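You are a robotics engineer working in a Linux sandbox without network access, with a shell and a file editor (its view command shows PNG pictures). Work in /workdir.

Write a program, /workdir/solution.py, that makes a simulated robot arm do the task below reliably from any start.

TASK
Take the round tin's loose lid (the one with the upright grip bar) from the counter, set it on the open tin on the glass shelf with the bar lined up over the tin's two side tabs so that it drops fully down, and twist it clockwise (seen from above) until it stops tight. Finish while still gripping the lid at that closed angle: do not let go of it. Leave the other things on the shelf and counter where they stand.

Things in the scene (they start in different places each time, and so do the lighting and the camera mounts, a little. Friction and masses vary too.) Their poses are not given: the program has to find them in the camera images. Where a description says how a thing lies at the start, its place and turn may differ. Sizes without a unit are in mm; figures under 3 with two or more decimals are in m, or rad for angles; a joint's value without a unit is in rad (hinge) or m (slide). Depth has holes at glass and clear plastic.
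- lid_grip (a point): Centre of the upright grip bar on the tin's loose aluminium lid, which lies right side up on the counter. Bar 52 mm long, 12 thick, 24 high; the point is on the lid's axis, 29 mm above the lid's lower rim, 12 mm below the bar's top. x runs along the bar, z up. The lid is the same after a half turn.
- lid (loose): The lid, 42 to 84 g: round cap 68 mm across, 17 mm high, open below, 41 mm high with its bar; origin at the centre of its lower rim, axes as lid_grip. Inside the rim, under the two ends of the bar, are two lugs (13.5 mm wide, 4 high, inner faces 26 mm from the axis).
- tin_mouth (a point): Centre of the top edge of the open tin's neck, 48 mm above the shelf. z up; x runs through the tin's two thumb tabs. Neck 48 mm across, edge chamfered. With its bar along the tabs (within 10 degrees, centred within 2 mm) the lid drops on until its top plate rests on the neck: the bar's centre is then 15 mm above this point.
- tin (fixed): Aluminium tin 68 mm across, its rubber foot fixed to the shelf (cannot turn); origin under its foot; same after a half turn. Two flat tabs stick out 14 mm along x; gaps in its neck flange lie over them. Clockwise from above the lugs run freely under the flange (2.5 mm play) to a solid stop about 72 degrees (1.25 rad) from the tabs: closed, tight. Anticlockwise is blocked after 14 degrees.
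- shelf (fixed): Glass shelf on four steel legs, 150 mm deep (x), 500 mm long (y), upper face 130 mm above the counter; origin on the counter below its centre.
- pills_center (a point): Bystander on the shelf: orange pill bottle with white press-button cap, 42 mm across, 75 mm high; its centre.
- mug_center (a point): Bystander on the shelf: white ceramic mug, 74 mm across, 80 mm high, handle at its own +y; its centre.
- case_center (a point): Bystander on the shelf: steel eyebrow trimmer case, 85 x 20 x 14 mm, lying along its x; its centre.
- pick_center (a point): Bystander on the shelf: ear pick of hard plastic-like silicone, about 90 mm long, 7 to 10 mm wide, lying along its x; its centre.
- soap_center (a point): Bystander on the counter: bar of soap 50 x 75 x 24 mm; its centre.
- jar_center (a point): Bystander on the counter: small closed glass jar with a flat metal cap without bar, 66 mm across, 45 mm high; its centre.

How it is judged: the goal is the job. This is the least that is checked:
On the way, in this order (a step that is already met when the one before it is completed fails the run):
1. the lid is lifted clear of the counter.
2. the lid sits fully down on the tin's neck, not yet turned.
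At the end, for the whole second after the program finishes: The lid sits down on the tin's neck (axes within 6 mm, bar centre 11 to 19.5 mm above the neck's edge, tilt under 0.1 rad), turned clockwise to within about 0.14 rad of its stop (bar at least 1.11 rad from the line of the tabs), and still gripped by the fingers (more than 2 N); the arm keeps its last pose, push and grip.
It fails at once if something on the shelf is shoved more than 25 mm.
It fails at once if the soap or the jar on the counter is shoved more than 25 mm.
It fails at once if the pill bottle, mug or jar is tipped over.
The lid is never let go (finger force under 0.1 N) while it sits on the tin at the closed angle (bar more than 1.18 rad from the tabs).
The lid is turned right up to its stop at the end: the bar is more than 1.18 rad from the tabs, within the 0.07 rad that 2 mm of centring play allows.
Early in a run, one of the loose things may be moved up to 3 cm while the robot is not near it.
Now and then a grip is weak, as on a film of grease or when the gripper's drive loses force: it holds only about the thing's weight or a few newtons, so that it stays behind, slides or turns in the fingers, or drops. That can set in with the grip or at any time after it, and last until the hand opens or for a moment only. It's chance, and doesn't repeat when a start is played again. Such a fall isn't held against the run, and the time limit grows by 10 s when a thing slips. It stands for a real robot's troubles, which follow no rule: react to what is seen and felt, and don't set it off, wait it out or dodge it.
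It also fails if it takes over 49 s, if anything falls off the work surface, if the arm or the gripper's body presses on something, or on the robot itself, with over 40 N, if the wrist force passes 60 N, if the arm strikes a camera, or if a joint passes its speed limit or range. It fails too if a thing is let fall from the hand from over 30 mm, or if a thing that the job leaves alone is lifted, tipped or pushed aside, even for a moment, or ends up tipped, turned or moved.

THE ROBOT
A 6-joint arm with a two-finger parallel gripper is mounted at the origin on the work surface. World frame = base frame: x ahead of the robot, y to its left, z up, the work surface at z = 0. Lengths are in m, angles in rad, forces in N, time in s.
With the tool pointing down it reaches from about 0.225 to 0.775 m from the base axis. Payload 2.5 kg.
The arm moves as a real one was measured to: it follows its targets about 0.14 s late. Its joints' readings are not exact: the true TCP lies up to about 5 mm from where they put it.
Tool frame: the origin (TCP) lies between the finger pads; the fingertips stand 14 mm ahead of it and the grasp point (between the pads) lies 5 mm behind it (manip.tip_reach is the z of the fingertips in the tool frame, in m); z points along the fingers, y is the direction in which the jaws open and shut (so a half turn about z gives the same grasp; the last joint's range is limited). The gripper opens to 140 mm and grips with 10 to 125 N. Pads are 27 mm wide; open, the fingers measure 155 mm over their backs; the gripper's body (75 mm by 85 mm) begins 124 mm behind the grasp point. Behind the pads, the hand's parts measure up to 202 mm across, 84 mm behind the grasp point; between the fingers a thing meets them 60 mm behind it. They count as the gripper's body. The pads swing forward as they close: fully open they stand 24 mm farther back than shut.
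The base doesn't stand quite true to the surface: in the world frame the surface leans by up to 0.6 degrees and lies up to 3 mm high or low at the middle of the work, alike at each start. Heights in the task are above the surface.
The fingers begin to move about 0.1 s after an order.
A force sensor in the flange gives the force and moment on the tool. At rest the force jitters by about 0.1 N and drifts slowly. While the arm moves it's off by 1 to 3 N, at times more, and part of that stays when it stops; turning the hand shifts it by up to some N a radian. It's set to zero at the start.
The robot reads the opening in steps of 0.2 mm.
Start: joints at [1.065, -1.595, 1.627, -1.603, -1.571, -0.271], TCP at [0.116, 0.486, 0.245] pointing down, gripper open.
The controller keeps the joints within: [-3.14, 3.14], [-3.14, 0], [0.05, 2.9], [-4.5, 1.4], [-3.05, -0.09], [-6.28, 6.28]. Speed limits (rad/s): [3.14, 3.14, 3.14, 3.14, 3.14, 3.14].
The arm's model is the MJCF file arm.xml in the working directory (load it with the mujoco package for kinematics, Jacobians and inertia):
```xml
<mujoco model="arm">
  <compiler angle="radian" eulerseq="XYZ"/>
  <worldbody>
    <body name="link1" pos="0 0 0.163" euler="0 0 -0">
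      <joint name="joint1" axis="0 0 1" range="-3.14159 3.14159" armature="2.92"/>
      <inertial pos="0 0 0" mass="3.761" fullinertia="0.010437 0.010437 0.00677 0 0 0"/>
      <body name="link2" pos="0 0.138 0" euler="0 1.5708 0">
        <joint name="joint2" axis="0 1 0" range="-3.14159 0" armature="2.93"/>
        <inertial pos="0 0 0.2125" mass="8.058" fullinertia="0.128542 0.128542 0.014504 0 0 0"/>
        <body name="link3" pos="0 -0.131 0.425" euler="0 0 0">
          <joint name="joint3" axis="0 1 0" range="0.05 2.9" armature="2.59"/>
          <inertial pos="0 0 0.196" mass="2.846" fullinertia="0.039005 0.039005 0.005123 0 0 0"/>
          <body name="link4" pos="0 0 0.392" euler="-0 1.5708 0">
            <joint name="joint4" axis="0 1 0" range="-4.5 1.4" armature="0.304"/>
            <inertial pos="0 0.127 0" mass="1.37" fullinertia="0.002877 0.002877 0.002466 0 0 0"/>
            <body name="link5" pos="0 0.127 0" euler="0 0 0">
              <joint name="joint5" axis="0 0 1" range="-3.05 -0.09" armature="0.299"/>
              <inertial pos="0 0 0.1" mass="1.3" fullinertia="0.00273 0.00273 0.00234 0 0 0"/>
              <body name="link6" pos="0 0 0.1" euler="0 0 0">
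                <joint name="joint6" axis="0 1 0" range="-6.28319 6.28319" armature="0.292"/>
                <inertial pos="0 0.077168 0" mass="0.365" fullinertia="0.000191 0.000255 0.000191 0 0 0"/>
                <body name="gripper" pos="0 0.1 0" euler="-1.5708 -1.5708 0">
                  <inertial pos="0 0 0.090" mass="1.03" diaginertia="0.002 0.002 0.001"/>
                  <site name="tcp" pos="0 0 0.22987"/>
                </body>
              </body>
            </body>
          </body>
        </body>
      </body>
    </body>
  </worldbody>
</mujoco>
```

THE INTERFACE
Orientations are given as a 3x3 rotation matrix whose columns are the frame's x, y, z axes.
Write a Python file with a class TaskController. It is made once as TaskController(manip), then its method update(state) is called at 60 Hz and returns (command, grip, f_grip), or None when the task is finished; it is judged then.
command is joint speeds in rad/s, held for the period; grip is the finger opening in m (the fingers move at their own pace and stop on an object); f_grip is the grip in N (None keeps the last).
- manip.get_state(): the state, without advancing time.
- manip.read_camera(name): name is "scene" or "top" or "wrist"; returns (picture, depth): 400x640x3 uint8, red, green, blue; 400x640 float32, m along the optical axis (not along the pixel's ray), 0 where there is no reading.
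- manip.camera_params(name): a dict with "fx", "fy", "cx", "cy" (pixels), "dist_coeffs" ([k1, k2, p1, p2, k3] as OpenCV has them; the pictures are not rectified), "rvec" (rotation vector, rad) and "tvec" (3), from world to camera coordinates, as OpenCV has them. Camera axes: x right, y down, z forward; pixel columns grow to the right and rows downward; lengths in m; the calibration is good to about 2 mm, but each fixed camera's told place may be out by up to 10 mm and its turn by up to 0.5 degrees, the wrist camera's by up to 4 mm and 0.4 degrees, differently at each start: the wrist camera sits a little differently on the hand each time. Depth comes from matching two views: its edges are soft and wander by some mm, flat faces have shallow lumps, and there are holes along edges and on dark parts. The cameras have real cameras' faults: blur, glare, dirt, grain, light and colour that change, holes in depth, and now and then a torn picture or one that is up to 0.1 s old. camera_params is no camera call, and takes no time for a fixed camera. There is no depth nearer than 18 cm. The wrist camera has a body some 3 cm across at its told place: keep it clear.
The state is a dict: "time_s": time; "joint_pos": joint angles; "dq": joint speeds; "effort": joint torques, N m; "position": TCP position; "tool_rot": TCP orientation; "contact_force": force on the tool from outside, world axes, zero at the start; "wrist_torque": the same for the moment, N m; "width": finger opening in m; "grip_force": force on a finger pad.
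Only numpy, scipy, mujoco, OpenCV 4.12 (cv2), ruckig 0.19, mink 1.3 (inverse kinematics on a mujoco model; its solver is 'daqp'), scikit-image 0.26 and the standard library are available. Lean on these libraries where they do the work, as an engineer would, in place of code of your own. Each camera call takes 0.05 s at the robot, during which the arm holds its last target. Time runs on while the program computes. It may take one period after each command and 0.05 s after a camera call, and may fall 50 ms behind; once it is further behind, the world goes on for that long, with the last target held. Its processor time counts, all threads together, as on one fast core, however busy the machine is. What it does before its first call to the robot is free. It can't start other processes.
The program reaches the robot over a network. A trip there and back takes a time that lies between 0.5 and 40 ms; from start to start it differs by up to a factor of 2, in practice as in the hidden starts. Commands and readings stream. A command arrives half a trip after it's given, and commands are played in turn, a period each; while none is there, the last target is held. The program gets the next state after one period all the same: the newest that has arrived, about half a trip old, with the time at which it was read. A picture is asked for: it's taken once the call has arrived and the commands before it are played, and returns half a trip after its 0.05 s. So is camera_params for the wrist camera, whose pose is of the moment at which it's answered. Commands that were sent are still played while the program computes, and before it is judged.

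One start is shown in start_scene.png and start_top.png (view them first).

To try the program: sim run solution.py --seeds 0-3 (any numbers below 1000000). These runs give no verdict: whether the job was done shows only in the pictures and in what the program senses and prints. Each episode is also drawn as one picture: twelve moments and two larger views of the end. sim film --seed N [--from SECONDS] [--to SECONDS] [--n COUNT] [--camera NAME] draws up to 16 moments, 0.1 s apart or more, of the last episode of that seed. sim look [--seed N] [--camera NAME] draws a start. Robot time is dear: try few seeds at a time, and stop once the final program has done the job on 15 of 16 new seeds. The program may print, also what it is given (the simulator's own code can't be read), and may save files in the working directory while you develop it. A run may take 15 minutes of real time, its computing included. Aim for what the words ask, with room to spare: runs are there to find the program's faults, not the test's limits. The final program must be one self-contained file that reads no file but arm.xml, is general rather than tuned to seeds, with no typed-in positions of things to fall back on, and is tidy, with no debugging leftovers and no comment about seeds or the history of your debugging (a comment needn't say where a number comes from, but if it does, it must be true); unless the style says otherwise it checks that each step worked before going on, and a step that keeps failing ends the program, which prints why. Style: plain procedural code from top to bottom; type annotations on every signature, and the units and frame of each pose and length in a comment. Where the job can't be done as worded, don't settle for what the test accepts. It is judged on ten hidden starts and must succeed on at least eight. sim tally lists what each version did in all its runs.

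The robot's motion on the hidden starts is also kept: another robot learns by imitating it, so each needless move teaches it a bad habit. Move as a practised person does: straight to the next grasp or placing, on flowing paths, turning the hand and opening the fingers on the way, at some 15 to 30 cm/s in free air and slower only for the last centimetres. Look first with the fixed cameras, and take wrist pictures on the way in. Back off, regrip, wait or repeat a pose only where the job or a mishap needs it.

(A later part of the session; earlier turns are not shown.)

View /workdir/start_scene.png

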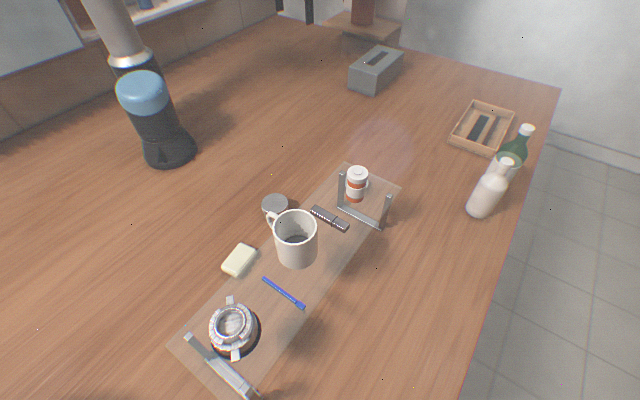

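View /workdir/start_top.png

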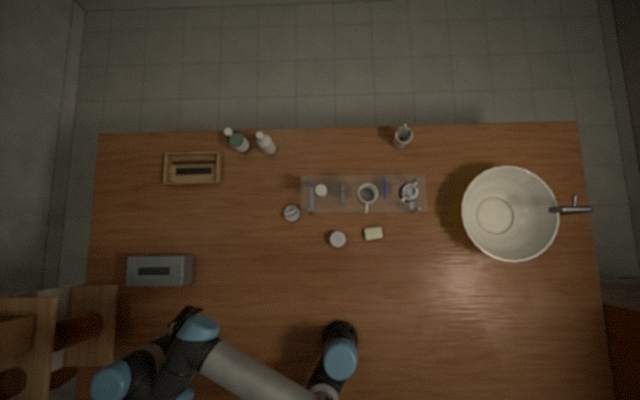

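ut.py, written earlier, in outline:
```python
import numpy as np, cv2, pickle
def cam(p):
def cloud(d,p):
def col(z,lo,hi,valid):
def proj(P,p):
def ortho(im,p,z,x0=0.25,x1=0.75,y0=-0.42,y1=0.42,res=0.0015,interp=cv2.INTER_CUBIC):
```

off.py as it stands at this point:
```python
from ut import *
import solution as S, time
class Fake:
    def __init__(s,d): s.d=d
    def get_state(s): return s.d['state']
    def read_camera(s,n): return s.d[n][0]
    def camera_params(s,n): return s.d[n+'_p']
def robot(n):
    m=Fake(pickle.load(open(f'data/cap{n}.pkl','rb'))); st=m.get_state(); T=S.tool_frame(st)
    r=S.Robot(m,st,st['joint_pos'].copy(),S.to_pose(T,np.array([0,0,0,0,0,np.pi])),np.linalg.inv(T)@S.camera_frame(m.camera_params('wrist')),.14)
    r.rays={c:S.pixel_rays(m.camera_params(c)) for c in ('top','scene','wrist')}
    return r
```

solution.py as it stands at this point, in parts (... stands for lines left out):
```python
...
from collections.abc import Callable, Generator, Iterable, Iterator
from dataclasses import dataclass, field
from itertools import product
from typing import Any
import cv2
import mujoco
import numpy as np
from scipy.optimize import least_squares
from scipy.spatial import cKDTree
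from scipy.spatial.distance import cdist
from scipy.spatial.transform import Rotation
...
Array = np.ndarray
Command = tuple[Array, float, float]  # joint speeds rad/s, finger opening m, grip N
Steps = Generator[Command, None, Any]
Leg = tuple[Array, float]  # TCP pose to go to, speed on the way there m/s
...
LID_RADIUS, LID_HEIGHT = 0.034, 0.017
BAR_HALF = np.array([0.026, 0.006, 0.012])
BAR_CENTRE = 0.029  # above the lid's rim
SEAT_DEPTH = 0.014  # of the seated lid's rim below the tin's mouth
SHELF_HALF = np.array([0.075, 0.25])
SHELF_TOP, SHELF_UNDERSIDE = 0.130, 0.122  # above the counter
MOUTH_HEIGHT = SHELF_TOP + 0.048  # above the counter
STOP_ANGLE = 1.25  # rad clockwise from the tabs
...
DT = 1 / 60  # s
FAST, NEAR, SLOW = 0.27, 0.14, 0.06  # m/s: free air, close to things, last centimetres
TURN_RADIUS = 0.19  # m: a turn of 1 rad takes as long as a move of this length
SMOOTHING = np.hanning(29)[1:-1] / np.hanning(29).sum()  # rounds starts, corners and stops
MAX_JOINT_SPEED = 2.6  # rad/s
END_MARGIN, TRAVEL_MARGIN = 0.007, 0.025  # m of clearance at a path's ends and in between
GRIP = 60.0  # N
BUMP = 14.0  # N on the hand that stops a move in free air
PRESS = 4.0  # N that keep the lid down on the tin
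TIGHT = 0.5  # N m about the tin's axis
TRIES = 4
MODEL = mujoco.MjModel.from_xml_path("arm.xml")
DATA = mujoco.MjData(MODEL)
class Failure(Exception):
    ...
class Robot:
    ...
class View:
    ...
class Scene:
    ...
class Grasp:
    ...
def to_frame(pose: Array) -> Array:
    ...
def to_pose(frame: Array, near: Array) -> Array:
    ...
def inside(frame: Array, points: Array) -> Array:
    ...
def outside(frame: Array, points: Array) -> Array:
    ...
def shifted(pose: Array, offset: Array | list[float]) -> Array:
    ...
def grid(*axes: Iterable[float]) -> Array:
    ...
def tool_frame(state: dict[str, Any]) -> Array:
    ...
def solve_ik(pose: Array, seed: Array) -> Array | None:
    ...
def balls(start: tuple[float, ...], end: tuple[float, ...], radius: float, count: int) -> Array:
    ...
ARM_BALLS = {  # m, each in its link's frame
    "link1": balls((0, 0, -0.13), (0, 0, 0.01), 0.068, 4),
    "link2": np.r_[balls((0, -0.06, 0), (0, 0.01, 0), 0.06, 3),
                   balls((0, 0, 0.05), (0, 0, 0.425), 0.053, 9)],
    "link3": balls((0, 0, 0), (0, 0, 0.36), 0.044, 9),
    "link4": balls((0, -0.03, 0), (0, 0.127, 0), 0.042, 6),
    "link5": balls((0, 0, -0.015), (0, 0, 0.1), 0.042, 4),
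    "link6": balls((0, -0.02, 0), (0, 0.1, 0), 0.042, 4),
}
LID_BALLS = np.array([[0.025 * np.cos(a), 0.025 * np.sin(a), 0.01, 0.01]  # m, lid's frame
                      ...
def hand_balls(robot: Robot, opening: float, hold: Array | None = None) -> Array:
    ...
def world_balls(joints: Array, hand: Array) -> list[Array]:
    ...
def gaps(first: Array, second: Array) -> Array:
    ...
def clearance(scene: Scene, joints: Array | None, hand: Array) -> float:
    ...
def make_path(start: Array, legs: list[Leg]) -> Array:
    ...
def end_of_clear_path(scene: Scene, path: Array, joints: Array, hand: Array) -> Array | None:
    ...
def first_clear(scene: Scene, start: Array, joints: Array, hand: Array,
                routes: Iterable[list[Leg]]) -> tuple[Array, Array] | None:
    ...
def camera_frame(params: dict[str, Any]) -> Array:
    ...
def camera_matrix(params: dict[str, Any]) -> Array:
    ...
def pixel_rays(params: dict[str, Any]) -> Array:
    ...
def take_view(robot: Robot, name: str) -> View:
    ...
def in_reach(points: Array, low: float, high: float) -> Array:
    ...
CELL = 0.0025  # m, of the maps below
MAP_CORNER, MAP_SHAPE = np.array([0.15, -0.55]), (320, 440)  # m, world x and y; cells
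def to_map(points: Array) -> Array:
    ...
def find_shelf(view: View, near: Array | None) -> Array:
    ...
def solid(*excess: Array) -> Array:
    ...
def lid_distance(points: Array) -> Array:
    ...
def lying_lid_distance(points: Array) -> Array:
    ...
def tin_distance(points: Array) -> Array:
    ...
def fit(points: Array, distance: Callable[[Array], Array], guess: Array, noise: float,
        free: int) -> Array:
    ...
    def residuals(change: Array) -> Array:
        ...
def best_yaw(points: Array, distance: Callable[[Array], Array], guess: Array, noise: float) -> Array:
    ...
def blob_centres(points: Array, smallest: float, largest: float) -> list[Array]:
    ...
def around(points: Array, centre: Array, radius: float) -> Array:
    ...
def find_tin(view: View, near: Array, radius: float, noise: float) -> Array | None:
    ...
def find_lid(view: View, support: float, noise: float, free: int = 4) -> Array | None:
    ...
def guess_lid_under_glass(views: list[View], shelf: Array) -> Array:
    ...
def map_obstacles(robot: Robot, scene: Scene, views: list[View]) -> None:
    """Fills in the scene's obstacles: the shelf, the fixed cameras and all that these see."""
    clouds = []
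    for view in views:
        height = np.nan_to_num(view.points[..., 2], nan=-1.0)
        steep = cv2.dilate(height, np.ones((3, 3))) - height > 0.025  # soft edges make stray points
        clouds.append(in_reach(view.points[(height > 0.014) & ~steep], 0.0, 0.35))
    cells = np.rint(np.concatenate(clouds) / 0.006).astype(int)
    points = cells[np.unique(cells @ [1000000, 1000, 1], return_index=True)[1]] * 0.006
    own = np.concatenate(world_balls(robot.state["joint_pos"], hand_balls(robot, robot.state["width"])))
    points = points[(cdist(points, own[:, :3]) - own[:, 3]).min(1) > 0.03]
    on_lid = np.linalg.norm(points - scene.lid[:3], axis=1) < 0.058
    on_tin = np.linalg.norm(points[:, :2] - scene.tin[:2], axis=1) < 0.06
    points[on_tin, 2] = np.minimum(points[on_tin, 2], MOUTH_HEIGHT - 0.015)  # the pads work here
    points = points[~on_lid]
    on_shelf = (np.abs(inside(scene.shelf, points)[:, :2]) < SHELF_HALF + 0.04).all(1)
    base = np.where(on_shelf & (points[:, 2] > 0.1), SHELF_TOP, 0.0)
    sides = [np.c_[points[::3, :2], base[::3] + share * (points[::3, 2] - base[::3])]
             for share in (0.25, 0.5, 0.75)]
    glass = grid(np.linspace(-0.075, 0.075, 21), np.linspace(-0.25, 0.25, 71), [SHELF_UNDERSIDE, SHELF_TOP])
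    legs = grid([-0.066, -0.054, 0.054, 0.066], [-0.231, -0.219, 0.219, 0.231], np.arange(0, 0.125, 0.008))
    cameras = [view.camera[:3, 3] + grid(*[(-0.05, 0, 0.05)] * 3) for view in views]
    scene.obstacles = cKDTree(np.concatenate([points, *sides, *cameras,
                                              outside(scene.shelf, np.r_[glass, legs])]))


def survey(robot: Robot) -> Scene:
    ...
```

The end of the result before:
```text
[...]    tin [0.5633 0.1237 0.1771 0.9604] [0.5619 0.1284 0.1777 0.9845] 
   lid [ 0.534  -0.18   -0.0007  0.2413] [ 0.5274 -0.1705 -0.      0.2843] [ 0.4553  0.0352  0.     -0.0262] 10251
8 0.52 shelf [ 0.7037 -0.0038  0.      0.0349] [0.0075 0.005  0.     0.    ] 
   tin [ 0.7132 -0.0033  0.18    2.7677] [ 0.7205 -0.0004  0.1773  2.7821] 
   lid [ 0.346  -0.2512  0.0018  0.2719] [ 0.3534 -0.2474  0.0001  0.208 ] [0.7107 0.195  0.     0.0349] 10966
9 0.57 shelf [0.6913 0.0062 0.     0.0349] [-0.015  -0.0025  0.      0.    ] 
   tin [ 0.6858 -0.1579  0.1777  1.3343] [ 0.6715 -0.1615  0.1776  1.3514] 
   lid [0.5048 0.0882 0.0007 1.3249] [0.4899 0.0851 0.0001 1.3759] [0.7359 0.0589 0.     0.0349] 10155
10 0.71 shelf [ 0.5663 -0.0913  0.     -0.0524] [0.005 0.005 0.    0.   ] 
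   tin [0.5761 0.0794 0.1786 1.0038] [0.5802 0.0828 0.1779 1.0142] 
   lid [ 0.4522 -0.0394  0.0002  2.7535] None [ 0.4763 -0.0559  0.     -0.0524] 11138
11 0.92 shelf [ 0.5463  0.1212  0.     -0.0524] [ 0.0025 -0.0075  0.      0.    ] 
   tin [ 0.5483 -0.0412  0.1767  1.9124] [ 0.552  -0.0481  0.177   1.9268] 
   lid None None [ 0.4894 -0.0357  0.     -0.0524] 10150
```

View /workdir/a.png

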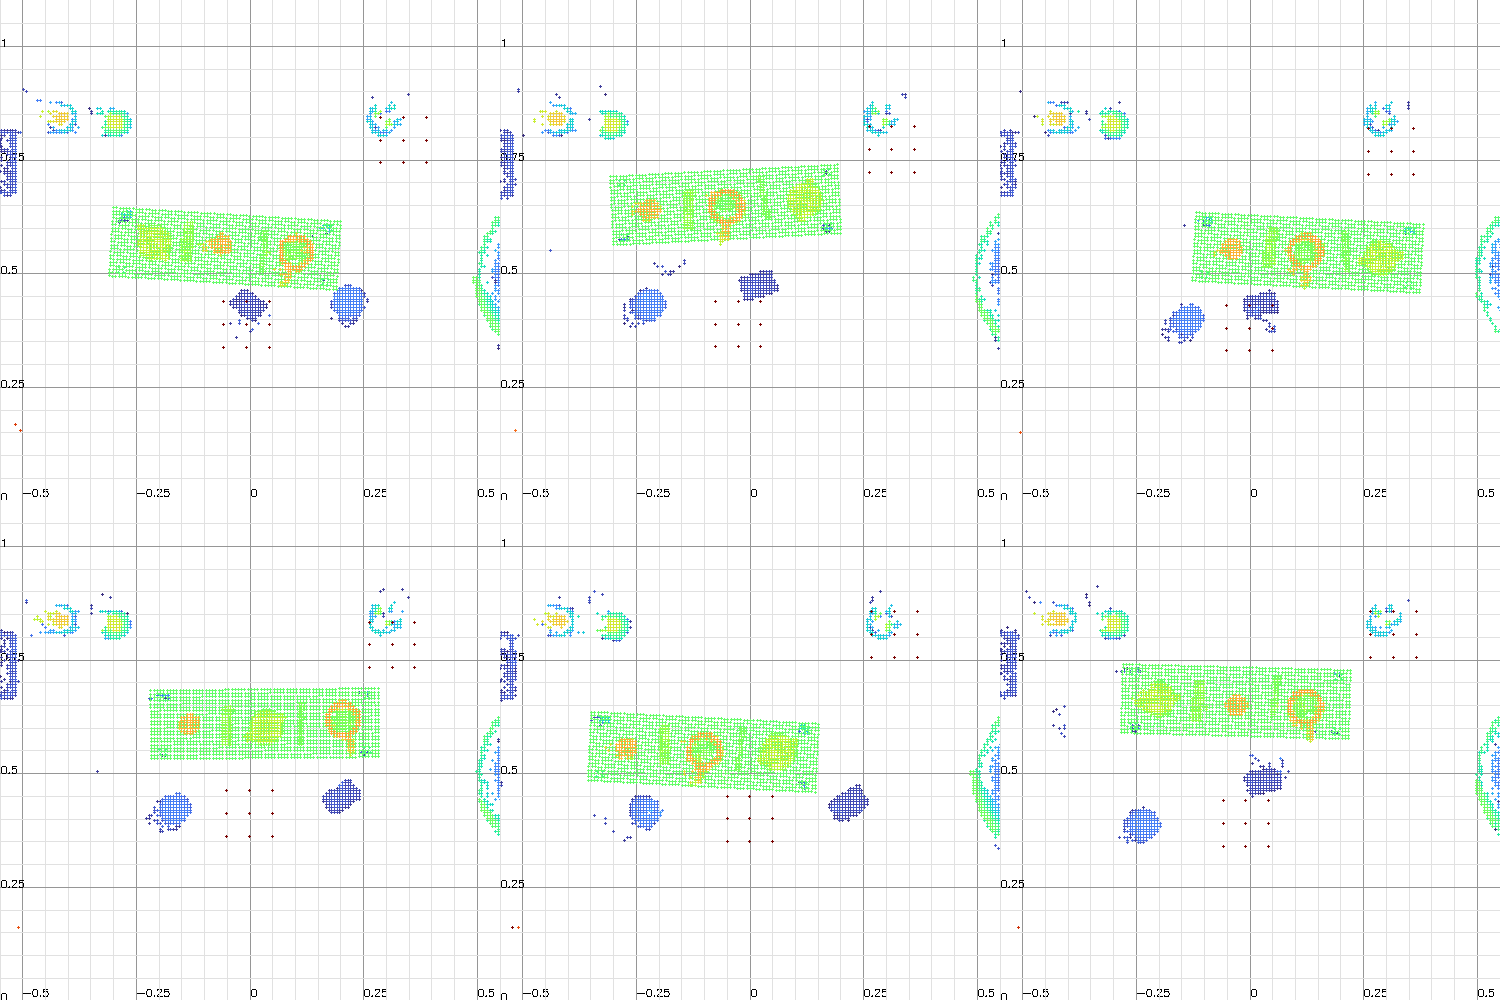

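```bash
cd /workdir; python - <<'E'
s=open('solution.py').read()
s=s.replace("""    own = np.concatenate(world_balls(robot.state""","""    points = points[cKDTree(points).query(points, k=[7])[0][:, 0] < 0.0105]  # no lone points
    own = np.concatenate(world_balls(robot.state""")
s+='''

# ---------------------------------------------------------------- planning

def room_at(scene: Scene, pose: Array, hand: Array) -> tuple[float, Array | None]:
    """The clearance (m) and the elbow-up joint angles (rad) at a TCP pose."""
    wrist = outside(to_frame(pose), np.array([0, 0, -0.33]))
    base = np.arctan2(wrist[1], wrist[0]) - 0.35
    joints = solve_ik(pose, np.array([base, -1.5, 1.9, -1.97, -1.57, base - pose[3]]))
    return clearance(scene, joints, hand), joints


def hand_pose(lid: Array, hold: Array, near: Array) -> Array:
    """The TCP pose that puts the lid, whose frame in the tool frame is `hold`, at the pose `lid`."""
    return to_pose(to_frame(lid) @ np.linalg.inv(hold), near)


def heading(pose: Array) -> Array:
    """The horizontal world direction of the pose's x axis; for the hand, the camera's side."""
    return np.array([np.cos(pose[3]), np.sin(pose[3]), 0])


def sees_lid(robot: Robot, scene: Scene, pose: Array) -> bool:
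    """Whether, from a TCP pose, the wrist camera gets depth on the lid past glass and fingers."""
    camera = to_frame(pose) @ robot.mount
    spots = outside(to_frame(scene.lid), np.r_[[[0, 0, 0.041]], LID_BALLS[:, :3] + [0, 0, 0.012]])
    x, y, z = inside(camera, spots).T
    seen = (z > 0.19) & (np.abs(x) < 0.75 * z) & (y > -0.5 * z) & (y < 0.045 * z)
    eye, spots = inside(scene.shelf, camera[:3, 3]), inside(scene.shelf, spots)
    for level in (SHELF_UNDERSIDE, SHELF_TOP):
        if spots[0, 2] < level < eye[2]:
            crossing = eye + (spots - eye) * (eye[2] - level) / (eye[2] - spots[:, 2:])
            seen &= (np.abs(crossing[:, :2]) > SHELF_HALF + 0.005).any(1)
    return bool(seen[0] and seen.mean() > 0.65)


def look_outs(grasp: Array) -> Iterator[Array]:
    """TCP poses on the way in to the TCP pose `grasp` to look at the lid from, the best first."""
    for lean, back, up in product((1.0, 0.8, 0.6), (0.075, 0.055, 0.11), (0.012, 0.035, -0.01)):
        pose = np.r_[outside(to_frame(grasp), np.array([-up, 0, -back])), grasp[3:]]
        pose[4] *= lean
        yield pose


def routes_in(start: Array, goal: Array) -> Iterator[list[Leg]]:
    """Ways from the TCP pose `start` to the look-out pose `goal`, the most direct first."""
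    back = outside(to_frame(goal), np.array([0, 0, -0.04])) - goal[:3]
    if np.linalg.norm(start[:3] - goal[:3]) < 0.12:
        yield [(goal, NEAR)]
    for lean, offset in product((1.0, 0.6), ([0, 0, 0], [-0.04, 0, 0.02], [-0.07, 0, 0.05], [0, 0, 0.14])):
        via = shifted(goal, back + offset)
        via[4] *= lean
        yield [(via, FAST), (goal, NEAR)]
    for height in (0.2, 0.29):
        via = np.r_[goal[:2] + back[:2] - [0.03, 0], height, goal[3], 0.5 * goal[4], goal[5]]
        yield [(np.r_[start[:2], max(start[2], height), start[3:]], FAST), (via, FAST), (goal, NEAR)]


def routes_down(grasp: Array) -> Iterator[list[Leg]]:
    """Ways from a look-out to the TCP pose `grasp`; they end along the fingers or sloping down."""
    along = outside(to_frame(grasp), np.array([0, 0, -0.028])) - grasp[:3]
    for offset in (along, along * [0.6, 0.6, 0] + [0, 0, 0.025]):
        yield [(shifted(grasp, offset), NEAR), (grasp, SLOW)]


def routes_to_tin(scene: Scene, start: Array, goal: Array) -> Iterator[list[Leg]]:
    """Ways for the lid from the TCP pose `start` round the shelf's front edge to the pose `goal`."""
    ahead, along = scene.shelf[:3, 0], scene.shelf[:3, 1]
    start_x, start_y, _ = inside(scene.shelf, start[:3])
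    goal_x, goal_y, _ = inside(scene.shelf, goal[:3])
    lift = (shifted(start, [0, 0, 0.015]), NEAR)
    last = 0.03 * (-ahead if goal_x > -SHELF_HALF[0] else along * np.sign(start_y - goal_y))
    for gap, rise, lean in product((0.065, 0.1), (0.0, 0.05), (1.0, 0.6, 0.25)):
        if lean < 1 and abs(start[4]) < 0.3:
            continue
        front = -SHELF_HALF[0] - gap
        out = shifted(start, ahead * min(front - start_x, 0) + [0, 0, 0.045])
        out[4] *= lean
        for share in (0.75, 0.3) if start[2] < SHELF_TOP else (0.0,):
            gate = start + share * (goal - start)
            if start[2] < SHELF_TOP:
                gate[:3] += ahead * min(front - inside(scene.shelf, gate[:3])[0], 0)
            gate[2], gate[4] = goal[2] + rise, gate[4] * lean
            tail = [(gate, FAST), (shifted(goal, last + [0, 0, rise / 2]), FAST), (goal, NEAR)]
            yield [lift, (out, FAST), *tail]


def tin_look_out(seat: Array, hold: Array, near: Array) -> Array:
    """The TCP pose from which the tin shows just past the held lid; `seat` is the seated lid's pose."""
    pose = hand_pose(seat, hold, near)
    back = 0.076 - 0.05 * np.tan(pose[4] + 0.17)
    return shifted(pose, [0, 0, 0.05] - back * heading(pose))


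def seated(tin: Array, yaw: float) -> Array:
    """The pose of the lid on the tin with its bar along the tabs, the way round nearest `yaw`."""
    turn = (tin[3] - yaw + np.pi / 2) % np.pi - np.pi / 2
    return np.r_[tin[:2], tin[2] - SEAT_DEPTH, yaw + turn, 0, 0]


def plan_carry(robot: Robot, scene: Scene, start: Array, joints: Array, hold: Array,
               width: float) -> Array | None:
    """A path from the TCP pose `start` to a look-out by the tin from which the twist can be done."""
    bare, laden = hand_balls(robot, width), hand_balls(robot, width, hold)
    lid_yaw = to_pose(to_frame(start) @ hold, start)[3]
    options = []
    for half_turns in (-1, 0, 1):
        seat = seated(scene.tin, lid_yaw + half_turns * np.pi)
        near = start + [0, 0, 0, seat[3] - lid_yaw, 0, 0]
        twist = [hand_pose(seat - [0, 0, 0, turn, 0, 0], hold, near) for turn in (0, 0.45, 0.9, 1.35)]
        goal = tin_look_out(seat, hold, near)
        if all(room_at(scene, pose, bare)[0] > END_MARGIN for pose in [goal, *twist]):
            beyond = max((goal[:3] - scene.tin[:3]) @ scene.shelf[:3, 0], 0)
            outreach = max(-to_frame(pose)[0, 2] for pose in twist)
            options.append((abs(seat[3] - lid_yaw) + 25 * beyond + 2 * outreach, goal))
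    for _, goal in sorted(options, key=lambda option: option[0]):
        found = first_clear(scene, start, joints, laden, routes_to_tin(scene, start, goal))
        if found is not None:
            return found[0]
    return None


def grasp_options(robot: Robot, scene: Scene) -> list[tuple[Array, float, Array]]:
    """The free grasps as (TCP pose, bar width in m, joint angles), the most upright first."""
    options = []
    bearing = np.arctan2(scene.lid[1], scene.lid[0]) - np.arctan2(robot.pose[1], robot.pose[0])
    near = robot.pose + [0, 0, 0, bearing / 2, 0, 0]
    for quarter in range(4):
        width = 2 * BAR_HALF[1 - quarter % 2]
        hand = hand_balls(robot, width + 0.028)
        for lean in np.radians([0, -12, 12, -22, 22, -32, 32, -41, 41, -49, 49, -56, 56, -62, 62, -68]):
            height = LID_HEIGHT + 0.005 + robot.manip.tip_reach * np.cos(lean) + 0.0135 * abs(np.sin(lean))
            local = np.array([0, 0, height, quarter * np.pi / 2, lean, np.pi])
            pose = to_pose(to_frame(scene.lid) @ to_frame(local), near)
            room, joints = room_at(scene, pose, hand)
            if room > END_MARGIN:
                cost = (abs(lean) + 0.45 * (quarter % 2) + 0.12 * abs(pose[3] - near[3])
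                        + 30 * max(0.018 - room, 0))
                options.append((cost, pose, width, joints))
    return [option[1:] for option in sorted(options, key=lambda option: option[0])]


def plan_grasp(robot: Robot, scene: Scene, measured: bool) -> Grasp | None:
    """The best grasp that can be reached and carried on to the tin.

    Unless the wrist camera has just `measured` the lid, the way leads over a look-out."""
    for pose, width, joints in grasp_options(robot, scene):
        hand = hand_balls(robot, width + 0.028)
        paths = None
        if measured:
            down = first_clear(scene, robot.pose, robot.joints, hand, routes_down(pose))
            paths = down and [down[0]]
        for look in look_outs(pose) if paths is None else ():
            if not sees_lid(robot, scene, look):
                continue
            room, look_joints = room_at(scene, look, hand)
            down = room > END_MARGIN and first_clear(scene, look, look_joints, hand, routes_down(pose))
            if down:
                way = first_clear(scene, robot.pose, robot.joints, hand, routes_in(robot.pose, look))
                paths = way and [way[0], down[0]]
                break
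        hold = np.linalg.inv(to_frame(pose)) @ to_frame(scene.lid)
        if paths and plan_carry(robot, scene, pose, joints, hold, width) is not None:
            return Grasp(pose, width, paths)
    return None
'''
open('solution.py','w').write(s)
E
cat > t2.py <<'E'
from off import *
import sys
np.set_printoptions(precision=3,suppress=True,linewidth=200)
rng=np.random.default_rng(int(sys.argv[1])); lo,hi=float(sys.argv[2]),float(sys.argv[3])
for n in (0,2,4,7,10,11,3,1):
    r=robot(n); sc=S.survey(r); lid0=sc.lid.copy()
    for k in range(int(sys.argv[4])):
        while 1:
            d=rng.uniform(lo,hi); y=rng.uniform(-.17,.17); p=S.outside(sc.shelf,np.array([-.075+d,y,0]))
            if sc.obstacles.query(p+[0,0,.02])[0]>.055 and p[0]<.57 and p[0]>.33: break
            if n in(3,1) and rng.random()<.05: p=None;break
        if p is None: continue
        sc.lid=np.r_[p,rng.uniform(0,np.pi),0,0]; sc.tin[3]=rng.uniform(0,np.pi)
        t=time.time(); g=S.plan_grasp(r,sc,False); t=time.time()-t
        print(n,'d %.3f'%d,sc.lid[:4],'tin',sc.tin[[0,1,3]],'t %.2f'%t,'NONE %d'%len(S.grasp_options(r,sc)) if g is None else (np.degrees(g.pose[3:5]).round(),g.width,len(g.paths[0])))
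E
export OPENBLAS_NUM_THREADS=1; python t2.py 0 -.15 -.04 2 > o1 & python t2.py 1 -.04 0 3 >o2 & python t2.py 2 0 .03 3 >o3 & python t2.py 3 .03 .07 3 > o4; wait; for f in o1 o2 o3 o4; do cat $f; echo; done
```

```text




Traceback (most recent call last):
  File "/workdir/t2.py", line 14, in <module>
    t=time.time(); g=S.plan_grasp(r,sc,False); t=time.time()-t
                     ~~~~~~~~~~~~^^^^^^^^^^^^
  File "/workdir/solution.py", line 666, in plan_grasp
    for pose, width, joints in grasp_options(robot, scene):
                               ~~~~~~~~~~~~~^^^^^^^^^^^^^^
  File "/workdir/solution.py", line 651, in grasp_options
    height = LID_HEIGHT + 0.005 + robot.manip.tip_reach * np.cos(lean) + 0.0135 * abs(np.sin(lean))
                                  ^^^^^^^^^^^^^^^^^^^^^
AttributeError: 'Fake' object has no attribute 'tip_reach'
Traceback (most recent call last):
  File "/workdir/t2.py", line 14, in <module>
    t=time.time(); g=S.plan_grasp(r,sc,False); t=time.time()-t
                     ~~~~~~~~~~~~^^^^^^^^^^^^
  File "/workdir/solution.py", line 666, in plan_grasp
    for pose, width, joints in grasp_options(robot, scene):
                               ~~~~~~~~~~~~~^^^^^^^^^^^^^^
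  File "/workdir/solution.py", line 651, in grasp_options
    height = LID_HEIGHT + 0.005 + robot.manip.tip_reach * np.cos(lean) + 0.0135 * abs(np.sin(lean))
                                  ^^^^^^^^^^^^^^^^^^^^^
AttributeError: 'Fake' object has no attribute 'tip_reach'
Traceback (most recent call last):
  File "/workdir/t2.py", line 14, in <module>
    t=time.time(); g=S.plan_grasp(r,sc,False); t=time.time()-t
                     ~~~~~~~~~~~~^^^^^^^^^^^^
  File "/workdir/solution.py", line 666, in plan_grasp
    for pose, width, joints in grasp_options(robot, scene):
                               ~~~~~~~~~~~~~^^^^^^^^^^^^^^
  File "/workdir/solution.py", line 651, in grasp_options
    height = LID_HEIGHT + 0.005 + robot.manip.tip_reach * np.cos(lean) + 0.0135 * abs(np.sin(lean))
                                  ^^^^^^^^^^^^^^^^^^^^^
AttributeError: 'Fake' object has no attribute 'tip_reach'
Traceback (most recent call last):
  File "/workdir/t2.py", line 14, in <module>
    t=time.time(); g=S.plan_grasp(r,sc,False); t=time.time()-t
                     ~~~~~~~~~~~~^^^^^^^^^^^^
  File "/workdir/solution.py", line 666, in plan_grasp
    for pose, width, joints in grasp_options(robot, scene):
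                               ~~~~~~~~~~~~~^^^^^^^^^^^^^^
  File "/workdir/solution.py", line 651, in grasp_options
    height = LID_HEIGHT + 0.005 + robot.manip.tip_reach * np.cos(lean) + 0.0135 * abs(np.sin(lean))
                                  ^^^^^^^^^^^^^^^^^^^^^
AttributeError: 'Fake' object has no attribute 'tip_reach'
```

```bash
cd /workdir; sed -i 's/^class Fake:/class Fake:\n    tip_reach=0.014/' off.py
cat > mc.sh <<'E'
export OPENBLAS_NUM_THREADS=1; python t2.py 0 -.15 -.04 2 > o1 & python t2.py 1 -.04 0 3 >o2 & python t2.py 2 0 .03 3 >o3 & python t2.py 3 .03 .07 3 > o4; wait; for f in o1 o2 o3 o4; do cat $f; echo; done
E
bash mc.sh
```

```text
0 d -0.061 [0.428 0.203 0.    1.906] tin [0.568 0.212 2.292] t 0.08 (array([109.,  12.]), np.float64(0.012), 137)
0 d -0.090 [0.399 0.213 0.    2.563] tin [0.568 0.212 0.009] t 0.08 (array([-33.,   0.]), np.float64(0.012), 131)
2 d -0.056 [ 0.407 -0.279  0.     2.292] tin [ 0.532 -0.289  0.552] t 0.07 (array([-49., -12.]), np.float64(0.012), 220)
2 d -0.117 [ 0.353 -0.144  0.     0.089] tin [ 0.532 -0.289  0.39 ] t 0.08 (array([5., 0.]), np.float64(0.012), 194)
4 d -0.082 [0.388 0.071 0.    3.133] tin [ 0.549 -0.06   3.081] t 0.08 (array([-1.,  0.]), np.float64(0.012), 154)
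4 d -0.074 [0.396 0.073 0.    0.424] tin [ 0.549 -0.06   2.267] t 0.09 (array([24.,  0.]), np.float64(0.012), 156)
7 d -0.097 [0.399 0.253 0.    2.934] tin [0.563 0.126 1.124] t 0.08 (array([-12.,   0.]), np.float64(0.012), 126)
7 d -0.107 [0.389 0.254 0.    0.714] tin [0.563 0.126 1.958] t 0.07 (array([41.,  0.]), np.float64(0.012), 126)
10 d -0.141 [0.359 0.035 0.    2.473] tin [0.578 0.08  0.752] t 0.09 (array([-38.,   0.]), np.float64(0.012), 157)
10 d -0.100 [0.399 0.021 0.    0.725] tin [0.578 0.08  0.163] t 0.08 (array([42.,  0.]), np.float64(0.012), 167)
11 d -0.105 [0.362 0.025 0.    0.285] tin [ 0.551 -0.044  1.823] t 0.10 (array([16.,  0.]), np.float64(0.012), 161)
11 d -0.128 [0.353 0.278 0.    1.147] tin [ 0.551 -0.044  0.331] t 0.08 (array([66.,  0.]), np.float64(0.012), 117)
3 d -0.045 [ 0.49  -0.034  0.     1.336] tin [ 0.601 -0.034  1.948] t 0.14 (array([-13.,   0.]), np.float64(0.052), 185)
3 d -0.067 [ 0.468 -0.035  0.     1.663] tin [ 0.601 -0.034  2.469] t 0.14 (array([95.,  0.]), np.float64(0.012), 187)
1 d -0.104 [0.468 0.124 0.    2.234] tin [ 0.662 -0.121  2.928] t 0.16 (array([128.,   0.]), np.float64(0.012), 160)
1 d -0.137 [0.435 0.12  0.    2.914] tin [ 0.662 -0.121  3.041] t 0.16 (array([-13.,   0.]), np.float64(0.012), 151)

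0 d -0.020 [0.47  0.214 0.    0.453] tin [0.568 0.212 2.98 ] t 0.13 (array([ 26., -32.]), np.float64(0.012), 140)
0 d -0.018 [ 0.452 -0.1    0.     2.367] tin [0.568 0.212 1.691] t 0.21 (array([-44., -41.]), np.float64(0.012), 176)
0 d -0.027 [0.459 0.159 0.    0.953] tin [0.568 0.212 1.425] t 0.12 (array([ 55., -49.]), np.float64(0.012), 160)
2 d -0.035 [ 0.435 -0.155  0.     0.639] tin [ 0.532 -0.289  0.824] t 0.09 (array([ 37., -22.]), np.float64(0.012), 207)
2 d -0.010 [ 0.457 -0.198  0.     1.524] tin [ 0.532 -0.289  3.081] t 0.09 (array([ -3., -22.]), np.float64(0.052), 210)
2 d -0.018 [ 0.449 -0.198  0.     0.505] tin [ 0.532 -0.289  3.047] t 0.08 (array([ 29., -32.]), np.float64(0.012), 217)
4 d -0.019 [ 0.446 -0.023  0.     1.959] tin [ 0.549 -0.06   2.44 ] t 0.11 (array([ 22., -32.]), np.float64(0.052), 179)
4 d -0.038 [0.435 0.118 0.    1.443] tin [ 0.549 -0.06   0.196] t 0.10 (array([ -7., -12.]), np.float64(0.052), 148)
4 d -0.016 [0.452 0.026 0.    2.639] tin [ 0.549 -0.06   1.601] t 0.53 (array([-29., -32.]), np.float64(0.012), 156)
7 d -0.006 [0.49  0.241 0.    2.754] tin [0.563 0.126 1.483] t 0.10 (array([-22., -32.]), np.float64(0.012), 128)
7 d -0.029 [ 0.459 -0.049  0.     2.029] tin [0.563 0.126 2.262] t 0.08 (array([ 26., -22.]), np.float64(0.052), 186)
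7 d -0.008 [0.489 0.276 0.    0.473] tin [0.563 0.126 1.515] t 0.08 (array([ 27., -41.]), np.float64(0.012), 134)
10 d -0.004 [ 0.488 -0.111  0.     1.852] tin [0.578 0.08  0.077] t 0.08 (array([ 16., -41.]), np.float64(0.052), 199)
10 d -0.013 [0.488 0.058 0.    2.598] tin [0.578 0.08  2.782] t 0.09 (array([-31., -32.]), np.float64(0.012), 154)
10 d -0.025 [ 0.466 -0.146  0.     2.172] tin [0.578 0.08  0.561] t 0.11 (array([-56., -41.]), np.float64(0.012), 185)
11 d -0.024 [ 0.44  -0.045  0.     0.825] tin [ 0.551 -0.044  1.323] t 0.11 (array([ 47., -41.]), np.float64(0.012), 193)
11 d -0.018 [0.449 0.019 0.    3.129] tin [ 0.551 -0.044  0.764] t 0.08 (array([ -1., -12.]), np.float64(0.012), 166)
11 d -0.030 [ 0.435 -0.022  0.     0.81 ] tin [ 0.551 -0.044  2.397] t 0.09 (array([ 46., -41.]), np.float64(0.012), 188)
3 d -0.012 [ 0.524 -0.16   0.     1.182] tin [ 0.601 -0.034  1.322] t 0.11 (array([-22., -32.]), np.float64(0.052), 200)
3 d -0.013 [ 0.522 -0.048  0.     1.843] tin [ 0.601 -0.034  2.638] t 0.11 (array([ 16., -32.]), np.float64(0.052), 189)
3 d -0.011 [ 0.524 -0.079  0.     1.409] tin [ 0.601 -0.034  1.155] t 0.12 (array([ -9., -22.]), np.float64(0.052), 192)
1 d -0.010 [0.565 0.082 0.    2.883] tin [ 0.662 -0.121  2.167] t 0.12 (array([-15., -32.]), np.float64(0.012), 164)
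1 d -0.020 [ 0.564 -0.095  0.     1.535] tin [ 0.662 -0.121  0.669] t 0.12 (array([ -2., -12.]), np.float64(0.052), 200)
1 d -0.035 [0.542 0.05  0.    2.466] tin [ 0.662 -0.121  0.927] t 0.14 (array([-39., -22.]), np.float64(0.012), 169)

0 d 0.024 [ 0.496 -0.08   0.     1.885] tin [0.568 0.212 2.289] t 0.04 NONE 0
0 d 0.006 [ 0.477 -0.092  0.     0.864] tin [0.568 0.212 2.065] t 0.99 NONE 6
0 d 0.017 [ 0.49  -0.06   0.     1.359] tin [0.568 0.212 2.103] t 0.13 (array([-12., -41.]), np.float64(0.052), 176)
2 d 0.012 [ 0.478 -0.23   0.     1.087] tin [ 0.532 -0.289  1.606] t 0.08 (array([-28., -49.]), np.float64(0.052), 209)
2 d 0.003 [ 0.468 -0.258  0.     0.634] tin [ 0.532 -0.289  2.779] t 0.08 (array([ 36., -49.]), np.float64(0.012), 236)
2 d 0.019 [ 0.489 -0.156  0.     1.623] tin [ 0.532 -0.289  1.864] t 0.08 (array([  3., -41.]), np.float64(0.052), 203)
4 d 0.026 [0.497 0.084 0.    2.803] tin [ 0.549 -0.06   1.928] t 0.28 (array([-19., -49.]), np.float64(0.012), 151)
4 d 0.025 [0.497 0.104 0.    2.176] tin [ 0.549 -0.06   1.065] t 0.35 NONE 5
4 d 0.016 [0.483 0.009 0.    0.316] tin [ 0.549 -0.06   0.121] t 0.12 (array([ 18., -49.]), np.float64(0.012), 184)
7 d 0.021 [0.513 0.103 0.    2.82 ] tin [0.563 0.126 2.624] t 1.13 NONE 8
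7 d 0.012 [0.508 0.279 0.    1.86 ] tin [0.563 0.126 2.406] t 0.09 (array([ 17., -41.]), np.float64(0.052), 133)
7 d 0.001 [0.496 0.231 0.    0.312] tin [0.563 0.126 1.416] t 0.09 (array([ 18., -41.]), np.float64(0.012), 138)
10 d 0.015 [ 0.511 -0.045  0.     1.583] tin [0.578 0.08  2.945] t 0.09 (array([  1., -41.]), np.float64(0.052), 182)
10 d 0.023 [ 0.518 -0.061  0.     1.939] tin [0.578 0.08  1.591] t 0.10 (array([ 21., -56.]), np.float64(0.052), 195)
10 d 0.029 [ 0.518 -0.179  0.     2.165] tin [0.578 0.08  1.744] t 0.37 NONE 3
11 d 0.001 [0.47  0.052 0.    2.913] tin [ 0.551 -0.044  2.465] t 0.13 (array([-13., -32.]), np.float64(0.012), 156)
11 d 0.000 [0.469 0.052 0.    0.031] tin [ 0.551 -0.044  2.6  ] t 0.12 (array([  2., -32.]), np.float64(0.012), 160)
11 d 0.003 [ 0.468 -0.029  0.     3.085] tin [ 0.551 -0.044  1.401] t 0.14 (array([ -3., -32.]), np.float64(0.012), 174)
3 d 0.010 [ 0.546 -0.186  0.     1.224] tin [ 0.601 -0.034  1.15 ] t 1.47 NONE 8
3 d 0.006 [ 0.541 -0.053  0.     0.95 ] tin [ 0.601 -0.034  1.927] t 0.23 (array([-36., -56.]), np.float64(0.052), 177)
3 d 0.009 [0.542 0.106 0.    3.022] tin [ 0.601 -0.034  0.187] t 0.07 (array([ -7., -32.]), np.float64(0.012), 158)

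0 d 0.033 [ 0.508 -0.032  0.     2.517] tin [0.568 0.212 1.829] t 0.89 NONE 5
0 d 0.049 [ 0.522 -0.059  0.     2.308] tin [0.568 0.212 0.357] t 0.12 NONE 1
0 d 0.046 [0.526 0.062 0.    1.353] tin [0.568 0.212 1.843] t 0.66 NONE 6
2 d 0.060 [0.539 0.028 0.    0.893] tin [ 0.532 -0.289  2.037] t 0.04 NONE 0
2 d 0.058 [ 0.525 -0.197  0.     0.005] tin [ 0.532 -0.289  3.058] t 0.15 (array([  0., -56.]), np.float64(0.012), 228)
2 d 0.042 [ 0.51  -0.189  0.     2.801] tin [ 0.532 -0.289  1.838] t 0.31 NONE 4
4 d 0.049 [0.526 0.197 0.    0.095] tin [ 0.549 -0.06   2.221] t 0.69 NONE 6
4 d 0.045 [ 0.51  -0.035  0.     2.075] tin [ 0.549 -0.06   2.926] t 0.04 NONE 0
4 d 0.038 [0.513 0.149 0.    0.937] tin [ 0.549 -0.06   2.33 ] t 0.30 NONE 2
7 d 0.059 [0.549 0.021 0.    2.607] tin [0.563 0.126 2.066] t 0.09 NONE 2
7 d 0.057 [0.553 0.226 0.    1.346] tin [0.563 0.126 2.384] t 0.10 (array([-13., -62.]), np.float64(0.052), 141)
7 d 0.065 [ 0.554 -0.019  0.     2.67 ] tin [0.563 0.126 1.238] t 0.34 NONE 2
10 d 0.049 [ 0.537 -0.207  0.     2.194] tin [0.578 0.08  0.917] t 0.04 NONE 0
10 d 0.065 [ 0.555 -0.164  0.     1.765] tin [0.578 0.08  1.256] t 0.42 NONE 3
10 d 0.055 [ 0.543 -0.191  0.     0.566] tin [0.578 0.08  2.346] t 0.05 NONE 0
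11 d 0.060 [0.534 0.141 0.    2.894] tin [ 0.551 -0.044  0.646] t 0.66 NONE 6
11 d 0.064 [0.531 0.006 0.    3.03 ] tin [ 0.551 -0.044  1.959] t 0.20 NONE 5
11 d 0.054 [0.535 0.278 0.    2.473] tin [ 0.551 -0.044  2.482] t 0.05 NONE 0
3 d 0.032 [ 0.568 -0.077  0.     0.267] tin [ 0.601 -0.034  0.608] t 0.09 (array([ 15., -49.]), np.float64(0.012), 200)
3 d 0.030 [ 0.566 -0.087  0.     2.416] tin [ 0.601 -0.034  2.156] t 0.24 (array([138.,  62.]), np.float64(0.012), 206)
```

```bash
cd /workdir; python -c "
from ut import *
log,pics=pickle.load(open('data/e1.pkl','rb'))
L=[(pics[k][1],pics[k][2],pics[k][3]) for k in ('l1','t1')]
for n in (1,0,2,3):
    d=pickle.load(open(f'data/cap{n}.pkl','rb')); L.append((d['wrist'][0][1],d['wrist_p'],d['state']))
r=[]
for d,p,s in L:
    P=(cloud(d,p)[d>0]-s['position'])@s['tool_rot']; P=P[(P[:,2]<.025)&(abs(P[:,0])<.03)&(abs(P[:,1])<.1)]; w=s['width']/2; print(len(P),(P[:,1]>0).sum())
    y=np.where(P[:,1]>0,P[:,1]-w+.01,P[:,1]+w-.01)
    r.append(np.vstack([scat(y,P[:,0],P[:,2],(-.025,.025),(-.025,.025),260,grid=.002),scat(y,P[:,2],P[:,0],(-.025,.025),(-.03,.02),260,grid=.002),scat(P[:,0],P[:,2],y,(-.025,.025),(-.03,.02),260,grid=.002)]))
cv2.imwrite('a.png',np.hstack(r))
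"
```

View /workdir/a.png

```text
823 390
824 391
1809 1007
2197 1270
2316 1283
1924 1080
```

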